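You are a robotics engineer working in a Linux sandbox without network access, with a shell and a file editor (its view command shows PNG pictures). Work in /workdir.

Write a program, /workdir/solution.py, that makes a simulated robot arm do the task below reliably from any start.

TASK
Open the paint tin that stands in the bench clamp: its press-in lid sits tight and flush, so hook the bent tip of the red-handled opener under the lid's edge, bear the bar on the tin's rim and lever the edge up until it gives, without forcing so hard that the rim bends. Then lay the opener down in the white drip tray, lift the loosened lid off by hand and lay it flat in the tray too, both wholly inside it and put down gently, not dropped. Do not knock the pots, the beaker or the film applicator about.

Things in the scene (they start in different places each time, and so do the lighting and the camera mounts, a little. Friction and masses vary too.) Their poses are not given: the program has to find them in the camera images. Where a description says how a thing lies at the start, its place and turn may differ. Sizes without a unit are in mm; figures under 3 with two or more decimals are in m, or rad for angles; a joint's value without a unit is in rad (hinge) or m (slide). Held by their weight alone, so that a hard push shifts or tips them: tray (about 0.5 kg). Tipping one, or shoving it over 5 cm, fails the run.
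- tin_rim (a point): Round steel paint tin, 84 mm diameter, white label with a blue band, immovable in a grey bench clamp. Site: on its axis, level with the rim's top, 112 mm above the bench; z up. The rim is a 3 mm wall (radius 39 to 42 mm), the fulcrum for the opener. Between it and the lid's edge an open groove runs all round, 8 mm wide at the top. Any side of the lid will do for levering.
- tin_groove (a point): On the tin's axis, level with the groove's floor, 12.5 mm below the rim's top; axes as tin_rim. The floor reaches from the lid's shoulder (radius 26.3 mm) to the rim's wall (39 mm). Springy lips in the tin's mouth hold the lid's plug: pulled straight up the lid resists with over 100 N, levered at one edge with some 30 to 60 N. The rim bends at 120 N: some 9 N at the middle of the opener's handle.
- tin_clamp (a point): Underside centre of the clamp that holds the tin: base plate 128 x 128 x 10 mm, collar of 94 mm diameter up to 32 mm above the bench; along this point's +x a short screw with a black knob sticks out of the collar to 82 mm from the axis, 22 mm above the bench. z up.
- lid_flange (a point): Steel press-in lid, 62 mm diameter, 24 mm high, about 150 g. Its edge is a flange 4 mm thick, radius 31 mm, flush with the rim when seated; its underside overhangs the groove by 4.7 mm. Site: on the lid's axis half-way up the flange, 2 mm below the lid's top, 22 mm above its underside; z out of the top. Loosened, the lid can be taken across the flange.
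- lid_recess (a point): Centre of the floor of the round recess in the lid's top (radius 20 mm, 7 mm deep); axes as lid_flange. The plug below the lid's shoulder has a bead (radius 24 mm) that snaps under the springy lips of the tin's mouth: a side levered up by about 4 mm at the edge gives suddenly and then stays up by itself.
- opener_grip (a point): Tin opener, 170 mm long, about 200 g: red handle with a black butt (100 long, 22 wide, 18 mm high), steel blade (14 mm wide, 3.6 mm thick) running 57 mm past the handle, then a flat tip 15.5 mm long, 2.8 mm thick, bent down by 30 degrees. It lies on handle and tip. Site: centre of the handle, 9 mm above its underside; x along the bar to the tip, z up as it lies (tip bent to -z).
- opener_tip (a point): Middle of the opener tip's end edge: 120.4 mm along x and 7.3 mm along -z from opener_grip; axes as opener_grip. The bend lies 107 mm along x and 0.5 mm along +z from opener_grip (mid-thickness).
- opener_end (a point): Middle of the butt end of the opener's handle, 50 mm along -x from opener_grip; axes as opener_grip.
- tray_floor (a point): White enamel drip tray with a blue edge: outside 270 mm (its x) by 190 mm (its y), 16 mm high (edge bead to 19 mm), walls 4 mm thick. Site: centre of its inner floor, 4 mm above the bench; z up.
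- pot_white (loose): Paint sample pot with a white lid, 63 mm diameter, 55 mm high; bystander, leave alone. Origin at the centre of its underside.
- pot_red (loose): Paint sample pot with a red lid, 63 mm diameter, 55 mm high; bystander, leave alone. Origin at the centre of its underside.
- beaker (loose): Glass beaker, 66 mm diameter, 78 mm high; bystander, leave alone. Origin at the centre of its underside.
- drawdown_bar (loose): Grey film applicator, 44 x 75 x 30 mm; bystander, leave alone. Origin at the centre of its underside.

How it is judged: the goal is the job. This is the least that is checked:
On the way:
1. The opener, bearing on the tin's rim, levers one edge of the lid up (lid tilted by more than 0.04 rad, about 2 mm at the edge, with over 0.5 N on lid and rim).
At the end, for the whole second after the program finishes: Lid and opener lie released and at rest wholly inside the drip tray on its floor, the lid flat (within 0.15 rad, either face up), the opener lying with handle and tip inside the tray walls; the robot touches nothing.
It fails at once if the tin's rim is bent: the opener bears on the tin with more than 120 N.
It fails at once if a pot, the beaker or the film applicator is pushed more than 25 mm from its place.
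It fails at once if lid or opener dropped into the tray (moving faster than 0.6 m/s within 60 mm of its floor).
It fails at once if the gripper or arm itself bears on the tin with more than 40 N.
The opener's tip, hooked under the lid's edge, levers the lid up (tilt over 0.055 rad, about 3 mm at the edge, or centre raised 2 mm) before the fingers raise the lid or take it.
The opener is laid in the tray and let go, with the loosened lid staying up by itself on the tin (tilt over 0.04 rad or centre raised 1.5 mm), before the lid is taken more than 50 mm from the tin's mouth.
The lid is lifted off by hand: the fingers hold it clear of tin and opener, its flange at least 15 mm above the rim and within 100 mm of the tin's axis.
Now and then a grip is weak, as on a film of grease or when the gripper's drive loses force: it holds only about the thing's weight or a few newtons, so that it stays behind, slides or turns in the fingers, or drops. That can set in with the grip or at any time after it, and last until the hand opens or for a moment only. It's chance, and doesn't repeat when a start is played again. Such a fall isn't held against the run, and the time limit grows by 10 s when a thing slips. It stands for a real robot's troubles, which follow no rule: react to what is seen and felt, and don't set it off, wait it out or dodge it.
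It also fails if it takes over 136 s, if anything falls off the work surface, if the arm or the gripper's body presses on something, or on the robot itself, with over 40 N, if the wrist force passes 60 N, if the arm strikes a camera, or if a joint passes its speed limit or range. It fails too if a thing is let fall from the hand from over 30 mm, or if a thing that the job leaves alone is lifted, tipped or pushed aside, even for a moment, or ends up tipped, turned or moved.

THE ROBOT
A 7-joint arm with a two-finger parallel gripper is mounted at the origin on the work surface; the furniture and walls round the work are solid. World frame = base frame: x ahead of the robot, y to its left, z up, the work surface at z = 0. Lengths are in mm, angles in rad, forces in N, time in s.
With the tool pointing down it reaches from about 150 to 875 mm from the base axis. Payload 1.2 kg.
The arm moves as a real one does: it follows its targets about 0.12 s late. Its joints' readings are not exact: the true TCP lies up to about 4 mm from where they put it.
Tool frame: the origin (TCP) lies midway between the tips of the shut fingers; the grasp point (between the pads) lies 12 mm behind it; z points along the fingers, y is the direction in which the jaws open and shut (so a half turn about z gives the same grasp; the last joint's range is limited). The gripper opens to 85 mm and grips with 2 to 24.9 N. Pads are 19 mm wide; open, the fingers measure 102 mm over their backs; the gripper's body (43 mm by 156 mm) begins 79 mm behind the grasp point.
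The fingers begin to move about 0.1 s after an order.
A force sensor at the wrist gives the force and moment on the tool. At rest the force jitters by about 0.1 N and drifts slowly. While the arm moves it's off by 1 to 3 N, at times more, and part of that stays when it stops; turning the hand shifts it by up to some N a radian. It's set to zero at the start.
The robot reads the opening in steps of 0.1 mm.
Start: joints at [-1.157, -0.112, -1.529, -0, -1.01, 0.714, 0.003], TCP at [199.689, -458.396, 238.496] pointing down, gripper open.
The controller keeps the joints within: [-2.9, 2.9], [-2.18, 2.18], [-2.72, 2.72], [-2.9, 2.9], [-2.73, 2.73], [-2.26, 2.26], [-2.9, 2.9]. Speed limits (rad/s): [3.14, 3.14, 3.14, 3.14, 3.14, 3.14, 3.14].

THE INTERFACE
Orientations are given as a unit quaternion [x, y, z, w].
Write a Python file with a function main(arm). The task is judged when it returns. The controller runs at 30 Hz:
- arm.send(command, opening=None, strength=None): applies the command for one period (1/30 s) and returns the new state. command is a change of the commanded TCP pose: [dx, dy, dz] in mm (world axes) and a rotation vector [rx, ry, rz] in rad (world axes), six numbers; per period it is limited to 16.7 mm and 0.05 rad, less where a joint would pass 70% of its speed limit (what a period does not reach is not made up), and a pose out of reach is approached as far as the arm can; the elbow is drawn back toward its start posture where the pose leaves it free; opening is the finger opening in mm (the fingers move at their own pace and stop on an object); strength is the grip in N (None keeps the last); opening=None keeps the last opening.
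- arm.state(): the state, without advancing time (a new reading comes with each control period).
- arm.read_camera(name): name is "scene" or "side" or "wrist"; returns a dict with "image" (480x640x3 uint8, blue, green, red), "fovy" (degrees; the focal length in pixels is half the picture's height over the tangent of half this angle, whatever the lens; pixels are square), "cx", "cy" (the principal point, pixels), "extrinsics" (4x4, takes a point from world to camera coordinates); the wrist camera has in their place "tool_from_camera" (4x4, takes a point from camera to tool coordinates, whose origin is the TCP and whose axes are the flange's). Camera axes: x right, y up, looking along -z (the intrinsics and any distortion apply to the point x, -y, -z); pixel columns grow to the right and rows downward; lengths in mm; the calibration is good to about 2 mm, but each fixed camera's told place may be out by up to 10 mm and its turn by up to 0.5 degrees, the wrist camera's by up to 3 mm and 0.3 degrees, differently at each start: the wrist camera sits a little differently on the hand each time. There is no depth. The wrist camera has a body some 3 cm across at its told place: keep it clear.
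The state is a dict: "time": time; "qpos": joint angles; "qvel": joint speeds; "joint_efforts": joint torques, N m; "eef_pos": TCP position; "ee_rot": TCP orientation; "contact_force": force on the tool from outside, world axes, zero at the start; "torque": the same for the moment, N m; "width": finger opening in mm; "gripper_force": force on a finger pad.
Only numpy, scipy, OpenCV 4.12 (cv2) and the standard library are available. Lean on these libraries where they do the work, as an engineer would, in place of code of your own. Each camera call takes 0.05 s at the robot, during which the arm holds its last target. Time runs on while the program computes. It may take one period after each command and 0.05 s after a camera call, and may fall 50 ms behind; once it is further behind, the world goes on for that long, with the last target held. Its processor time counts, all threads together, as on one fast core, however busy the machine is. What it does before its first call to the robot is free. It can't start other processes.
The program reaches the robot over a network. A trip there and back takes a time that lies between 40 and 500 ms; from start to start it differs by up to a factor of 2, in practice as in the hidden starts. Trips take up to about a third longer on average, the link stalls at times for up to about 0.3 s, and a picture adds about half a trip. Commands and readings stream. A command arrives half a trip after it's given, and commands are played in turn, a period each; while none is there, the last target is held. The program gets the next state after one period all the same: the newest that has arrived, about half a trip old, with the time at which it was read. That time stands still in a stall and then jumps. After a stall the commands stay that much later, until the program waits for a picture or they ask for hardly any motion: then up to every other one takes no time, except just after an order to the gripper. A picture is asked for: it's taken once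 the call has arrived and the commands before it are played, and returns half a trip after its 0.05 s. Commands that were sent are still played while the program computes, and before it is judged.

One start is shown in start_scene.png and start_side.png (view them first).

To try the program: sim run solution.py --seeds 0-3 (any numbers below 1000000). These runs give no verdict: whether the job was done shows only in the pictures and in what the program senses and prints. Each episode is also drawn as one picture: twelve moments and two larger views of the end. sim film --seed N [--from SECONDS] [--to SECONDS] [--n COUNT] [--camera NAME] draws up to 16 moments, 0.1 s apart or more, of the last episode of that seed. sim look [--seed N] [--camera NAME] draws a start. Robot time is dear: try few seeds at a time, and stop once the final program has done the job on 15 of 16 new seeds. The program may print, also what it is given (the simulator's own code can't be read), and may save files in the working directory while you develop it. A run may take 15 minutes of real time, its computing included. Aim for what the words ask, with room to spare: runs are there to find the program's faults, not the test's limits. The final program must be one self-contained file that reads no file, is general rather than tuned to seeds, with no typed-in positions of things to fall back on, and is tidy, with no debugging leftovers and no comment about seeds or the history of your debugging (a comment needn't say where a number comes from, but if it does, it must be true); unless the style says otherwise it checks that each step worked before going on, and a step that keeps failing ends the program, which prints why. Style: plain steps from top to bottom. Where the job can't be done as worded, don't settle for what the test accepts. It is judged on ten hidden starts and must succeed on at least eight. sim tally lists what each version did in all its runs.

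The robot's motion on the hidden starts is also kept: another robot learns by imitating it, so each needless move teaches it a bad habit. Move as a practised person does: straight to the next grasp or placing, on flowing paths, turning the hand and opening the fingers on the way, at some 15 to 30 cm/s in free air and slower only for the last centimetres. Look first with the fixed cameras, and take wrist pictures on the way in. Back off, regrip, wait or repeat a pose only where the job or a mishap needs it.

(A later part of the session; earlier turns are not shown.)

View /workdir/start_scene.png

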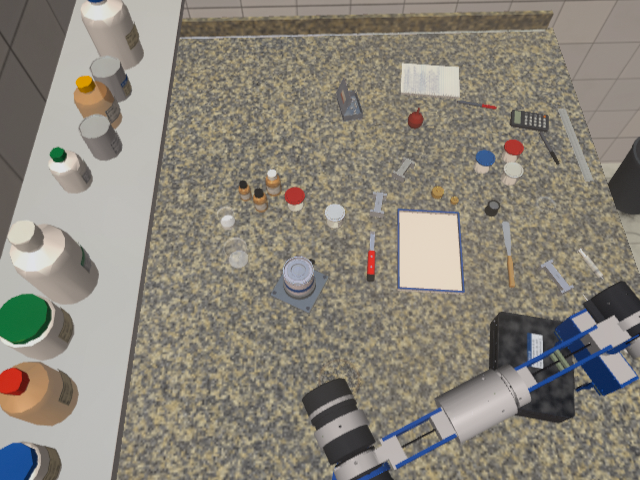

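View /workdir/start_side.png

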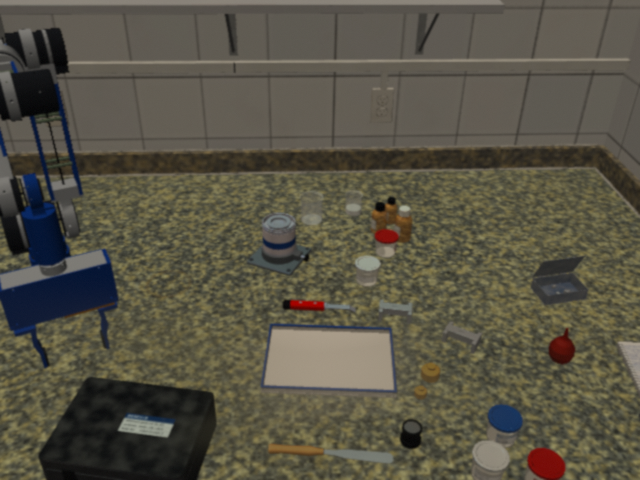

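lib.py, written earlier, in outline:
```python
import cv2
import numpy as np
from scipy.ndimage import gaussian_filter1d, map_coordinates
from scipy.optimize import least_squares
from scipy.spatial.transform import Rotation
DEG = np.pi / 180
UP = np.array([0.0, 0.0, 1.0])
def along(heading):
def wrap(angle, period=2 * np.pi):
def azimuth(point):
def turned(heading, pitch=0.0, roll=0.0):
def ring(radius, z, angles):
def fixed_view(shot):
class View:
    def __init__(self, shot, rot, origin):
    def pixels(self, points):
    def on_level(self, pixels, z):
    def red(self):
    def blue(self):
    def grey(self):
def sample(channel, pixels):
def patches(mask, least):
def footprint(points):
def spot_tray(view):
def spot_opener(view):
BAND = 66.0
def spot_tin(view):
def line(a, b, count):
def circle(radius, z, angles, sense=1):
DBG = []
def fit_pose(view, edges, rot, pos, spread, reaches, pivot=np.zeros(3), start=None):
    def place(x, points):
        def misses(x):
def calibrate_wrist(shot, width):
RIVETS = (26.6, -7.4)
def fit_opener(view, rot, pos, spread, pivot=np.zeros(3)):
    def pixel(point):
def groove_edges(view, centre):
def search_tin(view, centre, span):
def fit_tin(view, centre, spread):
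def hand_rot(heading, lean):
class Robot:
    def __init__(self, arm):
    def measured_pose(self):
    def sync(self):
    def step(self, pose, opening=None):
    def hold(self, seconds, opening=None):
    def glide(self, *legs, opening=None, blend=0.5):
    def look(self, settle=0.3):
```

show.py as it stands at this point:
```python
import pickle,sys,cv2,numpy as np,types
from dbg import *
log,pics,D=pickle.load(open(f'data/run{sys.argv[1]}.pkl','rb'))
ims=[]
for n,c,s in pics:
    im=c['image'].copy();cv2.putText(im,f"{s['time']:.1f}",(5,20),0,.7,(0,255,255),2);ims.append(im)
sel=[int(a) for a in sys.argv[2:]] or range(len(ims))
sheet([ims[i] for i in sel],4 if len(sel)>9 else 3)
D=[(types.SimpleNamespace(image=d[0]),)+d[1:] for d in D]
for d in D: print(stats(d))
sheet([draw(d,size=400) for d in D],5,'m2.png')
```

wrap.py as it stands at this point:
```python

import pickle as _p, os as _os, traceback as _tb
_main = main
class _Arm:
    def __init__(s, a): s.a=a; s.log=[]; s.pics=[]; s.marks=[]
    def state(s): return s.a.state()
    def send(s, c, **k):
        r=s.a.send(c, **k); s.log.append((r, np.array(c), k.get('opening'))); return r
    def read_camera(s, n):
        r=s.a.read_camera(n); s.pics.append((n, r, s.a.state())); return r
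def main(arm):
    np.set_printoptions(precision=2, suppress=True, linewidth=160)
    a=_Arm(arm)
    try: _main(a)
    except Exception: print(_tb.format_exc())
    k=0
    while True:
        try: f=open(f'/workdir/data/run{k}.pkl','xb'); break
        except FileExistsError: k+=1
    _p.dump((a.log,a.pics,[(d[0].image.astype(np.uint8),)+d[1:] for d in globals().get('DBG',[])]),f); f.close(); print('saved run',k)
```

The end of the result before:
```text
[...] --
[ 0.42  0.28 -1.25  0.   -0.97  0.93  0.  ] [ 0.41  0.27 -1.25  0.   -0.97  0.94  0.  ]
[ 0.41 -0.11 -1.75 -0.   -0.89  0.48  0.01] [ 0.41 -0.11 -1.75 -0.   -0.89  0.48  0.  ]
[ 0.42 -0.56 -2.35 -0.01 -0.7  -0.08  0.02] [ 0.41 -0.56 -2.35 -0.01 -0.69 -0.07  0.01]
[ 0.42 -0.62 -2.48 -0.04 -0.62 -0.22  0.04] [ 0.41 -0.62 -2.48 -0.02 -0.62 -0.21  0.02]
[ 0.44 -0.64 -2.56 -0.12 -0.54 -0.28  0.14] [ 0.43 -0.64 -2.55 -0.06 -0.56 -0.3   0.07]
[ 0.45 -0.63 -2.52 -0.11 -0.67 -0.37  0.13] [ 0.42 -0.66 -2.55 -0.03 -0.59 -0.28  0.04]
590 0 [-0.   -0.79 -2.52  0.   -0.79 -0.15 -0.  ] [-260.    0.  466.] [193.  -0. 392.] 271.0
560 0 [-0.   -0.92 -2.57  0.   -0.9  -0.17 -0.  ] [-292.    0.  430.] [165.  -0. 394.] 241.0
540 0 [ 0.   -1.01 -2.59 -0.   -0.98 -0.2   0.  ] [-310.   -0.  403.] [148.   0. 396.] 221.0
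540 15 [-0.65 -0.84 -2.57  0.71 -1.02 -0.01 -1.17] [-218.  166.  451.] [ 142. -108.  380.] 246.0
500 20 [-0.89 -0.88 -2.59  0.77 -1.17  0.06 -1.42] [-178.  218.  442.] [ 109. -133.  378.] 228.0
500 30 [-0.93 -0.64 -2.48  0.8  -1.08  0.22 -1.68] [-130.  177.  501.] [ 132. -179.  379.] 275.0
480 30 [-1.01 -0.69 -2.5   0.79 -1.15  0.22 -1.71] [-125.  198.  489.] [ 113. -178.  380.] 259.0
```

```bash
cd /workdir; python3 -c "
import cv2,numpy as np,pickle,glob
from lib import *
c=pickle.load(open(glob.glob('data/p0*')[0],'rb'))['scene']
im=cv2.imread('pics/look_111.png');v=fixed_view(dict(c,image=im))
b=np.clip(v.blue()*500,0,255).astype(np.uint8)
for p in patches(cv2.morphologyEx((v.blue() > 0.25).astype(np.uint8), cv2.MORPH_CLOSE, np.ones((3, 3))),100): print(footprint(v.on_level(p,17)))
cv2.imwrite('m.png',np.hstack([im,cv2.cvtColor(b,8)]))"
```

View /workdir/m.png

```text
(array([1821.56921387,  876.7869873 ,   17.        ]), 97.62782287597656, 59.7327880859375, 1.4355187955373951)
(array([ 881.5604248 , -496.50360107,   17.        ]), 62.135345458984375, 59.933937072753906, 1.4461691762107856)
(array([1031.3470459 ,  901.76489258,   17.        ]), 62.66029357910156, 41.84994888305664, 0.5649548044290575)
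(array([ 431.95993042, -328.78894043,   17.        ]), 283.4609069824219, 108.83124542236328, 2.8263855674999223)
(array([ 452.15008545, -163.63977051,   17.        ]), 274.28466796875, 88.88671875, 2.9059708077255775)
(array([459.73986816, 893.69519043,  17.        ]), 148.0727081298828, 109.31356048583984, 0.17829400773841098)
(array([ 214.38973999, -599.43383789,   17.        ]), 340.61029052734375, 219.089599609375, 1.8500071621953615)
(array([  77.85302734, -134.40238953,   17.        ]), 171.62557983398438, 12.688725471496582, 1.9418271642059226)
(array([  14.27542877, -158.20767212,   17.        ]), 172.7246856689453, 11.693846702575684, 1.933728924094669)
(array([102.05865479, 849.75256348,  17.        ]), 78.52117156982422, 31.17120361328125, 1.4599999038579485)
```

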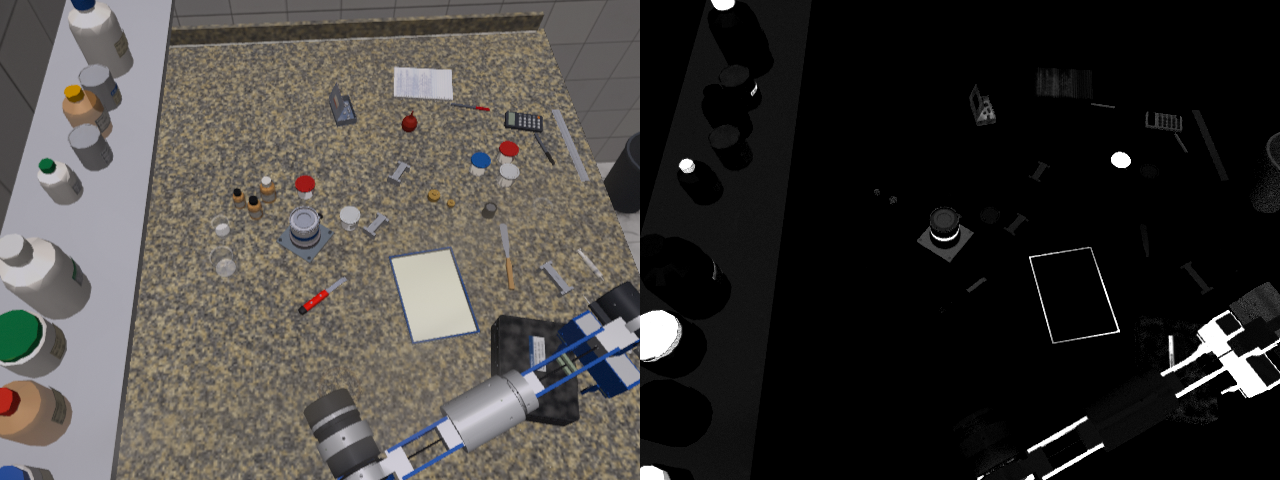

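```bash
cd /workdir; cat > solution.py <<'E'
"""Open the paint tin with the opener, then lay opener and lid in the drip tray.

Lengths are in mm, angles in rad. A hand pose is (x, y, z, heading, lean): the wrist camera is on the
side the heading points to, and a positive lean points the fingers that way too.
"""
from types import SimpleNamespace

import cv2
import numpy as np
from scipy.ndimage import gaussian_filter1d, map_coordinates
from scipy.spatial.transform import Rotation

cv2.setNumThreads(1)
DEG = np.pi / 180
UP = np.array([0.0, 0.0, 1.0])

START = np.array([199.689, -458.396, 238.496, -1.16, 0.0])  # the arm's start pose
FREE_SPEED = 280.0                       # mm/s
FIRM, LIGHT = 24.9, 10.0                 # grip, N
WRIST_TURN = 2.82                        # usable range of the last joint
TRIES = 4

RIM_HEIGHT, BAND_HEIGHT, TRAY_FLOOR = 112.0, 66.0, 4.0
FULCRUM = 38.4                           # radius at which the flat tip's corners meet the rim's inner edge
TIP = np.array([121.1, 0.0, -6.1])       # upper edge of the tip's end, in the opener's frame
RIVETS = (26.6, -7.4)                    # along the opener's handle
GRASP = np.array([26.0, 0.0, 2.0])       # where the pads hold the handle
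GRASP_LEAN = 14 * DEG                    # keeps the tip in the wrist camera's sight
STEEP, SNUG, LEVERED = 42 * DEG, 20 * DEG, -30 * DEG   # pitch of the bar, tip down positive
LOOSE = 5.8                              # a lid edge this far up has passed the lips


class Failure(Exception):
    """A step that cannot be made to work."""


# ---------------------------------------------------------------- geometry

def along(heading):
    return np.array([np.cos(heading), np.sin(heading), 0.0])


def azimuth(vector):
    return np.arctan2(vector[1], vector[0])


def span(vector):
    return np.hypot(vector[..., 0], vector[..., 1])


def wrap(angle, period=2 * np.pi):
    return (angle + period / 2) % period - period / 2


def turned(heading, pitch=0.0):
    return Rotation.from_euler("ZY", [heading, pitch]).as_matrix()


def hand_rot(heading, lean):
    return turned(heading, np.pi - lean)


def at_height(pose, z):
    return np.r_[pose[:2], z, pose[3:]]


def line(a, b, count):
    """Points and tangents of a straight edge."""
    a, b = np.array(a, float), np.array(b, float)
    return np.linspace(a, b, count), np.tile((b - a) / np.linalg.norm(b - a), (count, 1))


def circle(radius, z, angles, sense=1):
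    """Points and tangents of a round edge; sense is 1 if it is bright inside, -1 if outside."""
    cos, sin = np.cos(angles), np.sin(angles)
    return np.column_stack([radius * cos, radius * sin, z + 0 * cos]), sense * np.column_stack([-sin, cos, 0 * cos])


# ---------------------------------------------------------------- pictures

class View:
    """A picture with the pose of its camera."""

    def __init__(self, shot, rot, origin):
        self.image = shot["image"].astype(np.float32)
        self.grey = cv2.cvtColor(self.image, cv2.COLOR_BGR2GRAY)
        self.focal = 240 / np.tan(shot["fovy"] * DEG / 2)
        self.centre = np.array([shot["cx"], shot["cy"]])
        self.rot, self.origin = rot, origin

    def pixels(self, points):
        p = (points - self.origin) @ self.rot
        return self.centre + self.focal * p[..., :2] * [1, -1] / -p[..., 2:]

    def on_level(self, pixels, z):
        p = (pixels - self.centre) * [1, -1] / self.focal
        rays = np.concatenate([p, -np.ones_like(p[..., :1])], -1) @ self.rot.T
        return self.origin + rays * (z - self.origin[2]) / rays[..., 2:]

    def redness(self):
        b, g, r = cv2.split(self.image)
        return (r - np.maximum(g, b)) / (r + 10)

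    def blueness(self):
        b, g, r = cv2.split(self.image)
        return (b - r) / (b + 20)


def sample(channel, pixels):
    return map_coordinates(channel, [pixels[..., 1], pixels[..., 0]], order=1, mode="nearest")


def patches(mask, least):
    """The pixels of each connected patch of a mask."""
    count, labels, stats, _ = cv2.connectedComponentsWithStats(mask.astype(np.uint8))
    for i in range(1, count):
        x, y, w, h, area = stats[i]
        if area >= least:
            yield np.argwhere(labels[y:y + h, x:x + w] == i)[:, ::-1] + [x, y]


def footprint(points):
    """Centre, length, width and heading of the smallest rectangle round level points."""
    (x, y), (a, b), angle = cv2.minAreaRect(points[:, :2].astype(np.float32))
    return np.array([x, y, points[0, 2]]), max(a, b), min(a, b), (angle + 90 * (b > a)) * DEG


def spot_tray(view):
    """The tray by its blue edge: (centre of its floor, heading), or None."""
    blue = view.blueness()
    for threshold in (0.25, 0.18, 0.12):
        for patch in patches(cv2.morphologyEx((blue > threshold).astype(np.uint8), cv2.MORPH_CLOSE, np.ones((3, 3))), 150):
            centre, length, width, heading = footprint(view.on_level(patch, 17))
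            if abs(length - 272) < 25 and abs(width - 192) < 25:
                return np.r_[centre[:2], TRAY_FLOOR], wrap(heading, np.pi)
    return None


def spot_opener(view):
    """The opener by its red handle and black butt: (centre of the handle, heading), or None."""
    for patch in patches(view.redness() > 0.38, 60):
        points = view.on_level(patch, 14)
        centre, length, width, _ = footprint(points)
        if 66 < length < 104 and 14 < width < 42 and span(centre) < 850:
            axis = np.linalg.svd(points - points.mean(0), full_matrices=False)[2][0]
            beyond = np.outer(length / 2 + np.arange(4, 12), axis)
            if sample(view.grey, view.pixels(centre + beyond)).mean() < sample(view.grey, view.pixels(centre - beyond)).mean():
                axis = -axis
            return np.r_[centre[:2], 9] + 8 * axis, azimuth(axis)
    return None


def spot_tin(view):
    """The tin by its curved blue band below a bright top: centre of its rim, or None."""
    blue = np.clip(view.blueness(), 0, 0.5)
    fronts = view.on_level(np.argwhere(blue > 0.13)[:, ::-1], BAND_HEIGHT)
    fronts = fronts[span(fronts) < 900]
    facing = azimuth((view.origin - fronts).T)[:, None] + np.linspace(-1.2, 1.2, 9)
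    arcs = 42 * np.stack([np.cos(facing), np.sin(facing), 0 * facing], -1)
    axes = fronts - arcs[:, 4]
    tops = axes + (RIM_HEIGHT - BAND_HEIGHT) * UP
    on, above, below = (sample(blue, view.pixels(axes[:, None] + arcs + dz * UP)) for dz in (0, 24, -24))
    score = np.sort(on - np.maximum(above, below), 1)[:, :6].mean(1)
    score *= sample(view.grey, view.pixels(tops)) > 1.3 * sample(view.grey, view.pixels(fronts))
    return tops[score.argmax()] if len(score) and score.max() > 0.06 else None


def fit_pose(view, edges, rot, pos, spread, reaches, pivot=np.zeros(3), start=None):
    """Move a model from its expected pose (rot, pos) until its edges lie on those of the picture.

    edges: (channel, points, tangents) in the model's frame, the channel being brighter left of the tangent.
    spread: how far the pose may be out, along and about the model's axes through the pivot.
    reaches: how many pixels each round searches. start: an earlier fit to go on from.
    Returns rot, pos and the share of edge points that were matched.
    """
    spread = np.array(spread, float)
    points, tangents = (np.vstack([edge[k] for edge in edges]) for k in (1, 2))
    cuts = np.cumsum([len(edge[1]) for edge in edges])[:-1]

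    def place(x, p):
        return (Rotation.from_rotvec(x[3:] * spread[3:]).apply(p - pivot) + pivot + x[:3] * spread[:3]) @ rot.T + pos

    def misses(x):
        return np.sum((view.pixels(place(x, points)) - targets) * normals, axis=1)

    x = np.zeros(6)
    if start is not None:
        turn = rot.T @ start.rot
        x = np.r_[rot.T @ (start.pos - pos) + turn @ pivot - pivot, Rotation.from_matrix(turn).as_rotvec()] / spread
    for reach in reaches:
        pixels = view.pixels(place(x, points))
        ahead = view.pixels(place(x, points + 0.1 * tangents)) - pixels
        normals = ahead[:, ::-1] * [1, -1] / np.linalg.norm(ahead, axis=1, keepdims=True)
        steps = np.arange(-reach - 1, reach + 1.1, 0.5)
        probes = np.split(pixels[:, None] + steps[:, None] * normals[:, None], cuts)
        slopes = gaussian_filter1d(np.vstack([sample(edge[0], p) for edge, p in zip(edges, probes)]), 1.2, axis=1, order=1)
        peak = slopes[:, 1:-1].argmax(1) + 1
        a, b, c = (slopes[np.arange(len(peak)), peak + k] for k in (-1, 0, 1))
        inside = np.all((pixels > 3) & (pixels < [636, 476]), axis=1)
        found = inside & (b > 1.5) & (b >= a) & (b >= c)
        targets = pixels + (steps[peak] + 0.25 * (a - c) / np.minimum(a - 2 * b + c, -1e-6))[:, None] * normals
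        for _ in range(3):
            miss = misses(x)
            weight = found / (1 + (4 * miss / reach) ** 2) / max(1, reach / 3)
            slope = np.column_stack([misses(x + 0.01 * d) - miss for d in np.eye(6)]) / 0.01
            x = x - np.linalg.solve(slope.T @ (weight[:, None] * slope) + np.eye(6), slope.T @ (weight * miss) + x)
    share = np.sum(found & (np.abs(misses(x)) < 1.2)) / max(inside.sum(), 30)
    return SimpleNamespace(rot=rot @ Rotation.from_rotvec(x[3:] * spread[3:]).as_matrix(), pos=place(x, np.zeros(3)), share=share)


def calibrate_wrist(shot, width):
    """The wrist camera's pose on the hand, corrected by where it sees the blue fingertips."""
    told = shot["tool_from_camera"]
    view = View(shot, told[:3, :3], told[:3, 3])
    blue = np.maximum(view.image[..., 0] - view.image[..., 2], 0)
    edges = []
    for side in (1, -1):
        inner, outer = side * (width / 2 + 2.7), side * (width / 2 + 7.85)
        for ends in ([(inner, -22), (inner, -2)], [(inner + side, 0), (outer - side, 0)], [(outer, -2), (outer, -22)]):
            edges.append((blue, *line(*[(-9.5, y, z) for y, z in ends[::side]], 15)))
    fingers = fit_pose(view, edges, np.eye(3), np.zeros(3), [2, 2, 2, 1e-6, 1e-6, 0.003], (16, 6, 3, 2))
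    if fingers.share < 0.6:
        raise Failure("the wrist camera does not see the fingertips where they should be")
    return fingers.rot.T @ view.rot, fingers.rot.T @ (view.origin - fingers.pos)


def fit_opener(view, rot, pos, spread):
    """The opener's pose from its rivets, the blade's sides and the tip's end; the tip must point up the picture."""
    rivet, round_it = circle(3.05, 9.2, np.arange(16) * np.pi / 8)
    edges = [(view.image[..., 1], rivet + [x, 0, 0], round_it) for x in RIVETS]
    fit = fit_pose(view, edges, rot, pos, spread, (14, 8, 4, 2), GRASP)

    def pixel(point):
        return np.clip(view.pixels(fit.rot @ point + fit.pos).round().astype(int), 3, [636, 476])

    u, v = pixel([80, 0, 2.3])
    blade = -np.linalg.norm(view.image - view.image[v - 2:v + 3, u - 2:u + 3].mean((0, 1)), axis=2)
    edges += [(blade, *line((62, -6.7, 2.3), (104, -6.7, 2.3), 10)), (blade, *line((104, 6.7, 2.3), (62, 6.7, 2.3), 10))]
    fit = fit_pose(view, edges, rot, pos, spread, (8, 4), GRASP, fit)

    # The tip is evenly coloured, so its end is the first change of colour met going up from its middle.
    v = pixel([114, 0, -1.8])[1]
    change = np.linalg.norm(view.image - view.image[v - 1:v + 2].mean(0), axis=2)
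    change[v:] = 0
    change = np.maximum.accumulate(change[::-1])[::-1]
    end = line(TIP - [0, 5, 0], TIP + [0, 5, 0], 20)
    fit = fit_pose(view, edges + [(-np.minimum(change, 12), *end)], rot, pos, spread, (16, 6), GRASP, fit)
    return fit_pose(view, edges + [(-np.minimum(change, 50), *end)], rot, pos, spread, (1.5, 1.5), GRASP, fit)


def groove_edges(view, tin):
    """The borders of the groove's bright floor that are in sight: the tin's two, then the seated lid's three."""
    eye = view.origin - tin
    borders = [(39.05, -12.5, 1), (38.9, -1.3, 1), (30.7, -0.3, -1), (30.8, -4, -1), (26.2, -12.5, -1)]
    edges = []
    for radius, z, sense in borders:
        points, tangents = circle(radius, z, np.arange(120) * 3 * DEG, sense)
        seen = np.ones(len(points), bool)
        for other_radius, other_z, other_sense in borders:
            crossing = eye + (points - eye) * (other_z - eye[2]) / (z - eye[2])
            seen &= other_sense * (other_radius - span(crossing)) > (-1e-6 if other_sense == sense else 1.5)
        edges.append((view.grey, points[seen], tangents[seen]))
    return edges


def search(view, edges, centre, reach):
    """The place within reach of centre, on its level, where the edges show best."""
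    points, tangents = (np.vstack([edge[k] for edge in edges])[::2] for k in (1, 2))
    grid = np.arange(-reach, reach + 0.1, 1.5)
    places = centre + np.stack(np.meshgrid(grid, grid, [0]), -1).reshape(-1, 1, 3)
    bright, dark = (sample(view.grey, view.pixels(places + points + s * np.cross(UP, tangents))) for s in (1.5, -1.5))
    return places[np.clip(bright - dark, -20, 20).sum(1).argmax(), 0]


def fit_tin(view, tin, spread, seated=True):
    edges = groove_edges(view, tin)[:5 if seated else 2]
    return fit_pose(view, edges, np.eye(3), tin, [spread, spread, spread, 0.003, 0.003, 1e-6], (8, 4, 2))


def fit_lid(view, guesses):
    """The pose of the lid's top from the flange's near edge and the recess's far wall: best of several starts."""
    fits = []
    for rot, pos in guesses:
        facing = azimuth((view.origin - pos) @ rot)
        near, far = facing + np.linspace(-1.3, 1.3, 40), facing + np.pi + np.linspace(-1.1, 1.1, 20)
        edges = [(view.grey, *edge) for edge in (circle(30.6, -0.7, near), circle(20, -0.7, far, -1), circle(19.9, -7, far))]
        fits.append(fit_pose(view, edges, rot, pos, [1, 1, 1, 0.04, 0.04, 1e-6], (4, 3, 2)))
    return max(fits, key=lambda fit: fit.share)


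def lid_on_tin(view, tin, heading):
    """The lid's pose after levering along heading, with how far its highest edge stands above the rim."""
    lid = fit_lid(view, [(turned(heading, lift / 62), tin + lift / 2 * UP + lift / 5 * along(heading)) for lift in (0, 3, 6, 9)])
    lid.lift = lid.pos[2] + 31 * span(lid.rot[:, 2]) - tin[2]
    return lid


# ---------------------------------------------------------------- the arm

class Robot:
    def __init__(self, arm):
        self.arm = arm
        self.pose = START
        self.strength = FIRM
        self.mount = None       # pose of the wrist camera on the hand
        self.gap = None         # width of the thing that is held
        self.lost_at = None     # pose at which it left the fingers

    def measured(self):
        state = self.arm.state()
        return Rotation.from_quat(state["ee_rot"]).as_matrix(), state["eef_pos"]

    def step(self, pose, opening=None):
        turn = Rotation.from_matrix(hand_rot(*pose[3:]) @ hand_rot(*self.pose[3:]).T).as_rotvec()
        state = self.arm.send([*(pose[:3] - self.pose[:3]), *turn], opening=opening, strength=self.strength)
        self.pose = pose
        if self.gap and state["width"] < self.gap - 12:
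            jaws = Rotation.from_quat(state["ee_rot"]).apply([0, 1, 0])
            self.gap, self.lost_at = None, np.r_[state["eef_pos"], azimuth(jaws) - np.pi / 2, 0]
        return state

    def hold(self, seconds, opening=None):
        for _ in range(round(seconds * 30)):
            self.step(self.pose, opening)

    def glide(self, *legs, opening=None, turn_rate=1.15, blend=0.5, force_limit=np.inf):
        """Move through the legs (pose, speed) with rounded corners and soft ends.

        Brakes and returns False if the held thing is lost or the wrist force changes by more than force_limit.
        """
        poses, times = [self.pose], [0.0]
        for pose, speed in legs:
            change = pose - poses[-1]
            times.append(times[-1] + max(np.linalg.norm(change[:3]) / speed, np.linalg.norm(change[3:]) / turn_rate, 1e-3))
            poses.append(pose)
        clock = np.arange(1, np.ceil(times[-1] * 30) + 1) / 30
        marks = np.transpose([np.interp(clock, times, axis) for axis in np.transpose(poses)])
        window = np.hanning(round(blend * 30) + 2)[1:-1]
        recent = [self.pose] * len(window)
        holding, rest_force, fine = self.gap, self.arm.state()["contact_force"], True
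        for mark in marks:
            recent = recent[1:] + [mark]
            state = self.step(np.average(recent, 0, window), opening)
            if self.gap != holding or np.linalg.norm(state["contact_force"] - rest_force) > force_limit:
                fine = False
                break
        for _ in window[1:]:
            recent = recent[1:] + recent[-1:]
            self.step(np.average(recent, 0, window), opening)
        return fine and self.gap == holding

    def grasp(self, least, most):
        """Close the fingers; True once they press on something of the expected width."""
        self.strength = FIRM
        widths = []
        for _ in range(75):
            state = self.step(self.pose, 0)
            widths.append(state["width"])
            if state["gripper_force"] > 0.3 and np.ptp(widths[-3:]) < 0.3 or widths[-1] < least:
                break
        self.gap = widths[-1] if least < widths[-1] < most else None
        return self.gap is not None

    def release(self, opening):
        self.gap = None
        self.hold(0.3, opening)

    def look(self, settle=0.3):
        self.hold(settle)
        shot = self.arm.read_camera("wrist")
        if self.mount is None:
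            self.mount = calibrate_wrist(shot, self.arm.state()["width"])
        rot, pos = self.measured()
        return View(shot, rot @ self.mount[0], rot @ self.mount[1] + pos)

    def overview(self, name):
        """A white-balanced picture from a fixed camera."""
        shot = self.arm.read_camera(name)
        pose = np.linalg.inv(shot["extrinsics"])
        white = np.percentile(shot["image"][::3, ::3], 96, axis=(0, 1))
        return View({**shot, "image": shot["image"] * (white.mean() / white)}, pose[:3, :3], pose[:3, 3])


def reachable(heading, place):
    """The heading nearest to the wanted one that the last joint allows at this place."""
    return azimuth(place) + np.clip(wrap(heading - azimuth(place)), -WRIST_TURN, WRIST_TURN)


def over_to(robot, pose, height):
    """Legs that leave upward and pass at this height to a pose."""
    if robot.pose[2] > height - 15:
        return [(pose, FREE_SPEED)]
    return [(at_height(robot.pose, height), FREE_SPEED), (pose, FREE_SPEED)]


# ---------------------------------------------------------------- the steps

def survey(robot):
    """Find tin, tray and opener with the fixed cameras."""
    tin = tray = opener = None
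    views = []
    for name in ("scene", "side"):
        views.append(robot.overview(name))
        tin = spot_tin(views[-1]) if tin is None else tin
        tray, opener = tray or spot_tray(views[-1]), opener or spot_opener(views[-1])
        if tin is not None and tray and opener:
            return SimpleNamespace(tin=tin, tray=tray[0], tray_heading=tray[1], opener=opener, first=views[0], shift=None, heading=None)
    missing = [name for name, thing in (("tin", tin), ("tray", tray), ("opener", opener)) if thing is None]
    raise Failure("the fixed cameras do not show the " + " or the ".join(missing))


def step_back(robot):
    """Clear the scene camera's sight of the bench and return its picture."""
    robot.glide(*over_to(robot, START, 180), opening=85)
    robot.hold(0.3)
    return robot.overview("scene")


def find_opener(robot, bench):
    """Look at the opener from above the place where it is expected; returns its pose."""
    for _ in range(TRIES):
        centre, heading = bench.opener
        above = np.r_[(centre - 5 * along(heading))[:2], 125, reachable(heading, centre), GRASP_LEAN]
        robot.glide(*over_to(robot, above, 135), opening=85)
        view = robot.look()
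        seen = spot_opener(view)
        if seen:
            opener = fit_opener(view, turned(seen[1]), seen[0], [5, 5, 4, 0.005, 0.005, 0.05])
            if opener.share > 0.7:
                return opener
        else:
            seen = spot_opener(step_back(robot))
            if not seen:
                raise Failure("the opener is nowhere to be seen")
        bench.opener = seen
    raise Failure("the opener does not lie right side up")


def pick_up_opener(robot, bench):
    """Grasp the handle; returns the opener's pose in the hand."""
    for _ in range(TRIES):
        opener = find_opener(robot, bench)
        if bench.shift is None:
            # Tin and tray share the error that the fixed camera made about the opener.
            bench.shift = opener.pos - bench.opener[0]
            bench.tin, bench.tray = bench.tin + bench.shift, bench.tray + bench.shift
        bench.opener = opener.pos, azimuth(opener.rot[:, 0])
        heading = reachable(bench.opener[1], opener.pos)
        pads = opener.rot @ GRASP + opener.pos

        # Where the gripper's body would meet the tin, come down to one side; the closing fingers draw the handle over.
        ahead, beside, _ = (bench.tin - pads) @ turned(heading)
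        needed = 78 + np.sqrt(max(0, 50 ** 2 - max(0, abs(ahead + 23) - 24) ** 2))
        aside = np.clip(needed - abs(beside), 0, 22) if abs(ahead + 23) < 74 else 0
        pads = pads - np.sign(beside) * aside * along(heading + np.pi / 2)

        fingertips = pads + 8 * np.sin(GRASP_LEAN) * along(heading)
        grasp = np.r_[fingertips[:2], opener.pos[2] - 7.5 + 9.5 * np.sin(GRASP_LEAN), heading, GRASP_LEAN]
        robot.glide((at_height(grasp, grasp[2] + 40), 220), (at_height(grasp, grasp[2] + 15), 180), (grasp, 80), opening=38 + 2 * aside)
        if robot.grasp(18, 27):
            hand = hand_rot(heading, GRASP_LEAN)
            rot = hand.T @ turned(heading)
            return SimpleNamespace(rot=rot, pos=hand.T @ (np.r_[pads[:2], opener.pos[2] + GRASP[2]] - grasp[:3]) - rot @ GRASP, home=grasp)
        robot.release(60)
    raise Failure("the fingers keep missing the opener's handle")


def lean_on_bar(held):
    return np.arctan2(held.rot[2, 0], -held.rot[0, 0])


def pose_for(held, point, place, heading, pitch):
    """The hand pose that brings a point of the held opener to a place, with the bar at this heading and pitch."""
    lean = lean_on_bar(held) - pitch
    return np.r_[place - hand_rot(heading, lean) @ (held.rot @ point + held.pos), heading, lean]


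def measure_held(robot, view, held):
    """Update the opener's pose in the hand; returns how far its tip has shifted, or infinity if it is not recognised."""
    rot, pos = robot.measured()
    fit = fit_opener(view, rot @ held.rot, rot @ held.pos + pos, [2, 1, 0.7, 0.01, 0.04, 0.02])
    if fit.share < 0.7:
        return np.inf
    before = held.rot @ TIP + held.pos
    held.rot, held.pos = rot.T @ fit.rot, rot.T @ (fit.pos - pos)
    return np.linalg.norm(held.rot @ TIP + held.pos - before)


def well_held(held):
    pads = (np.array([0, 0, -8]) - held.pos) @ held.rot
    return abs(lean_on_bar(held) - GRASP_LEAN) < 8 * DEG and abs(pads[0] - GRASP[0]) < 8 and abs(pads[2] - GRASP[2]) < 4.5


def lever_heading(tin):
    """Straight out from the base, where the arm is most exact, or turned as far as keeps it from folding up."""
    behind, least = 320, 255        # the wrist's distance from the tin at the end of the stroke, and from the base
    return azimuth(tin) + np.arccos(min(1, (span(tin) ** 2 + behind ** 2 - least ** 2) / (2 * span(tin) * behind)))


def tip_in_groove(pitch, depth):
    """Radius and height of the tip's end when it reaches depth past the rim's edge.

    A steep tip passes midway between rim and flange; a flatter one lies on the rim.
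    """
    slope = pitch + 30 * DEG
    play = max(0, (FULCRUM - 31) * np.sin(slope) - 4 * np.cos(slope) - 2.8)
    off_rim = 2.8 + play / 2
    return FULCRUM - off_rim * np.sin(slope) - depth * np.cos(slope), off_rim * np.cos(slope) - depth * np.sin(slope)


def lever_lid(robot, bench, held):
    """Hook the tip under the lid and lever it up; True if it gave. Ends with the tip clear of the tin."""
    heading = bench.heading = lever_heading(bench.tin)

    def tip_at(tin, radius, z, pitch):
        return pose_for(held, TIP, tin - radius * along(heading) + z * UP, heading, pitch)

    # Carry the opener to the tin and measure both.
    hover = tip_at(bench.tin, 42, 28, 0)
    share = np.clip((span(bench.tin - robot.pose[:3]) - 170) / 400, 0, 0.4)
    climb = at_height(robot.pose + share * (hover - robot.pose), hover[2])
    if not robot.glide((at_height(robot.pose, 65), 220), (climb, FREE_SPEED), (hover, FREE_SPEED)):
        return False
    view = robot.look(0.4)
    first = fit_tin(view, search(view, groove_edges(view, bench.tin), bench.tin, 18), 3)
    if measure_held(robot, view, held) == np.inf or not well_held(held):
        return False
    if first.share < 0.4:
        raise Failure("the wrist camera does not find the tin's groove")
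    bench.tin = first.pos

    # Tilt the bar over the groove and measure again. The base joint overshoots on tiny moves, so it gets no second one.
    if not robot.glide((tip_at(first.pos, 35.5, 8, STEEP), 150), turn_rate=0.9):
        return False
    view = robot.look()
    second = fit_tin(view, first.pos, 1.5)
    if measure_held(robot, view, held) == np.inf or not well_held(held) or second.share < 0.4:
        robot.glide((hover, 150))
        return False
    outward = turned(azimuth(first.pos))
    drift = outward @ ((second.pos - first.pos) @ outward * [1, 0, 1])

    def hooked(pitch, depth):
        return tip_at(first.pos + drift * (pitch - LEVERED) / (STEEP - LEVERED), *tip_in_groove(pitch, depth), pitch)

    # Dip into the groove, swing the tip under the flange, and bear down on the rim.
    pitches = np.linspace(STEEP, LEVERED, 25)
    stroke = [hooked(pitch, np.interp(pitch, [LEVERED, 0, SNUG, STEEP], [11.2, 11.0, 11.5, 8.0])) for pitch in pitches]
    entry = hooked(STEEP, -4)
    gave = robot.glide((entry, 30), (stroke[0], 25), *[(pose, 80) for pose in stroke[1:]], turn_rate=0.45, blend=0.3, force_limit=9)
    if gave:
        view = robot.look(0.2)
        lid = lid_on_tin(view, fit_tin(view, first.pos, 1, seated=False).pos, heading)
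        gave = lid.share > 0.5 and lid.lift > LOOSE
        print(f"lid edge levered up by {lid.lift:.1f} mm")

    # Draw the tip out under a raised lid, or else go back the way it came.
    if gave:
        robot.glide((hooked(-24 * DEG, 3), 40), (tip_at(first.pos, 52, 16, -14 * DEG), 120), turn_rate=0.7, blend=0.3)
    else:
        back = [(pose, 80) for pose in stroke[::-1] if pose[4] < robot.pose[4]]
        robot.glide(*back, (entry, 30), (hover, 150), turn_rate=0.6, blend=0.3)
    return gave


def lay_down(robot, pose, opening):
    """Carry the held thing over to a pose, lower it and let go; True if it was held until then."""
    cruise = at_height(robot.pose + 0.35 * (pose - robot.pose), max(robot.pose[2], 135))
    legs = (cruise, FREE_SPEED), (at_height(pose, pose[2] + 45), FREE_SPEED), (at_height(pose, pose[2] + 12), 160), (pose, 50)
    if not robot.glide(*legs):
        return False
    robot.hold(0.1)
    robot.release(opening)
    return True


def lay_opener_in_tray(robot, bench, held):
    place = bench.tray + turned(bench.tray_heading) @ [-35, -42, 9.7]
    if not lay_down(robot, pose_for(held, np.zeros(3), place, bench.tray_heading, 0), 40):
        return False
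    bench.opener = place, bench.tray_heading
    return True


def take_lid_from_tin(robot, bench):
    above = np.r_[bench.tin + 50 * UP, bench.heading, 0]
    share = np.clip(1 - 170 / span(bench.tin - robot.pose[:3]), 0, 0.5)
    robot.glide((at_height(robot.pose, 40), 200), (at_height(robot.pose + share * (above - robot.pose), 150), FREE_SPEED), (above, FREE_SPEED), opening=78)
    view = robot.look(0.4)
    tin = fit_tin(view, search(view, groove_edges(view, bench.tin)[:2], bench.tin, 6), 2, seated=False)
    lid = lid_on_tin(view, tin.pos, bench.heading)
    print("lid", tin.pos - bench.tin, tin.share, lid.pos - tin.pos, lid.lift, lid.share, lid.rot[:, 2] @ turned(bench.heading))
    heading = bench.heading + np.clip(wrap(azimuth(lid.rot[:, 2]) - bench.heading, np.pi), -0.5, 0.5)
    grasp = np.r_[lid.pos[:2], tin.pos[2] + 0.5, heading, 0]
    robot.glide((at_height(grasp, grasp[2] + 10), 120), (grasp, 35), opening=72, blend=0.4)
    robot.hold(0.1)
    if not robot.grasp(55, 66):
        return None
    ok = robot.glide((at_height(grasp, grasp[2] + 12), 30), (at_height(grasp, grasp[2] + 50), 120))
    robot.look()
    return lid.pos[2] - grasp[2] if ok else None


def main(arm):
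    robot = Robot(arm)
    bench = survey(robot)
    held = pick_up_opener(robot, bench)
    print(lever_lid(robot, bench, held), bench.shift, (bench.heading - azimuth(bench.tin)) / DEG)
    print(lay_opener_in_tray(robot, bench, held))
    depth = take_lid_from_tin(robot, bench)
    print(depth, robot.gap)
    if depth:
        lay_down(robot, np.r_[bench.tray + turned(bench.tray_heading) @ [0, 35, 24.7 - depth], bench.tray_heading, 0], 78)
        robot.glide((at_height(robot.pose, 110), 200))
        robot.look()
E
cat > mk.py <<'E'
import sys
s=open('solution.py').read()
s=s.replace("    return SimpleNamespace(rot=rot @ Rotation.from_rotvec(x[3:]","    DBG.append((view, view.pixels(place(x, points)), targets, found, found & (np.abs(misses(x)) < 1.2), np.concatenate([np.full(len(e[1]), i) for i, e in enumerate(edges)]), misses(x)))\n    return SimpleNamespace(rot=rot @ Rotation.from_rotvec(x[3:]")
s=s.replace("    return max(fits, key=lambda fit: fit.share)","    _k=int(np.argmax([f.share for f in fits])); DBG[-len(fits):]=[DBG[-len(fits):][_k]]\n    return fits[_k]")
s=s.replace("    return fit_pose(view, edges + [(-np.minimum(change, 50)","    del DBG[-3:]\n    return fit_pose(view, edges + [(-np.minimum(change, 50)")
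s+='''
DBG=[]
def _tr(name,fmt):
    f=globals()[name]
    def g(*a,**k):
        r=f(*a,**k); print(f"  [{_A[0].state()['time']:.1f}]",name,fmt(r,a)); return r
    globals()[name]=g
_A=[None]
_tr('calibrate_wrist',lambda r,a:r[1]-a[0]['tool_from_camera'][:3,3])
_tr('fit_opener',lambda r,a:(round(r.share,2),(r.pos-a[2])@a[1]).__repr__())
_tr('measure_held',lambda r,a:f"{r:.1f} lean {lean_on_bar(a[2])/DEG:.1f} pads {(np.array([0,0,-8])-a[2].pos)@a[2].rot}")
_tr('fit_tin',lambda r,a:f"{r.share:.2f} {(r.pos-a[1])@turned(azimuth(r.pos))} r {span(r.pos):.1f} z {r.pos[2]:.1f}")
_tr('lid_on_tin',lambda r,a:f"{r.share:.2f} lift {r.lift:.1f} {(r.pos-a[1])@turned(a[2])} {r.rot[:,2]@turned(a[2])}")
'''
w=open('wrap.py').read().replace("a=_Arm(arm)","a=_Arm(arm); _A[0]=a")
if len(sys.argv)>1: w+=open(sys.argv[1]).read()
open('dev.py','w').write(s+w)
E
python3 mk.py; sim run dev.py --seeds 0; python3 show.py 4 >/dev/null
```

View /workdir/m.png

```text
seed 0: ran (9.69 s, 0.05 s of it while the program computed)
  peaks (forces smoothed over 0.04 s; joint_speed as a share of its limit): {'wrist_N': 1.24, 'joint_speed': 0.32}
  printed:
      [3.8] calibrate_wrist [-3.31  1.62  1.08]
      [3.8] fit_opener (np.float64(0.44), array([ 5.2 ,  2.08, -4.42]))
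      [5.3] fit_opener (np.float64(0.33), array([ 5.76,  4.82, -6.09]))
      [6.7] fit_opener (np.float64(0.36), array([ 5.73,  5.23, -7.05]))
      [8.2] fit_opener (np.float64(0.33), array([ 5.37,  5.4 , -6.17]))
    Traceback (most recent call last):
      File "/workdir/dev.py", line 645, in main
        try: _main(a)
             ~~~~~^^^
      File "/workdir/dev.py", line 610, in main
        held = pick_up_opener(robot, bench)
      File "/workdir/dev.py", line 445, in pick_up_opener
        opener = find_opener(robot, bench)
      File "/workdir/dev.py", line 439, in find_opener
        raise Failure("the opener does not lie right side up")
    program.Failure: the opener does not lie right side up
    
    saved run 4
seed 0 drawn, picture: /workdir/pics/film_8_0.png
1 run
```

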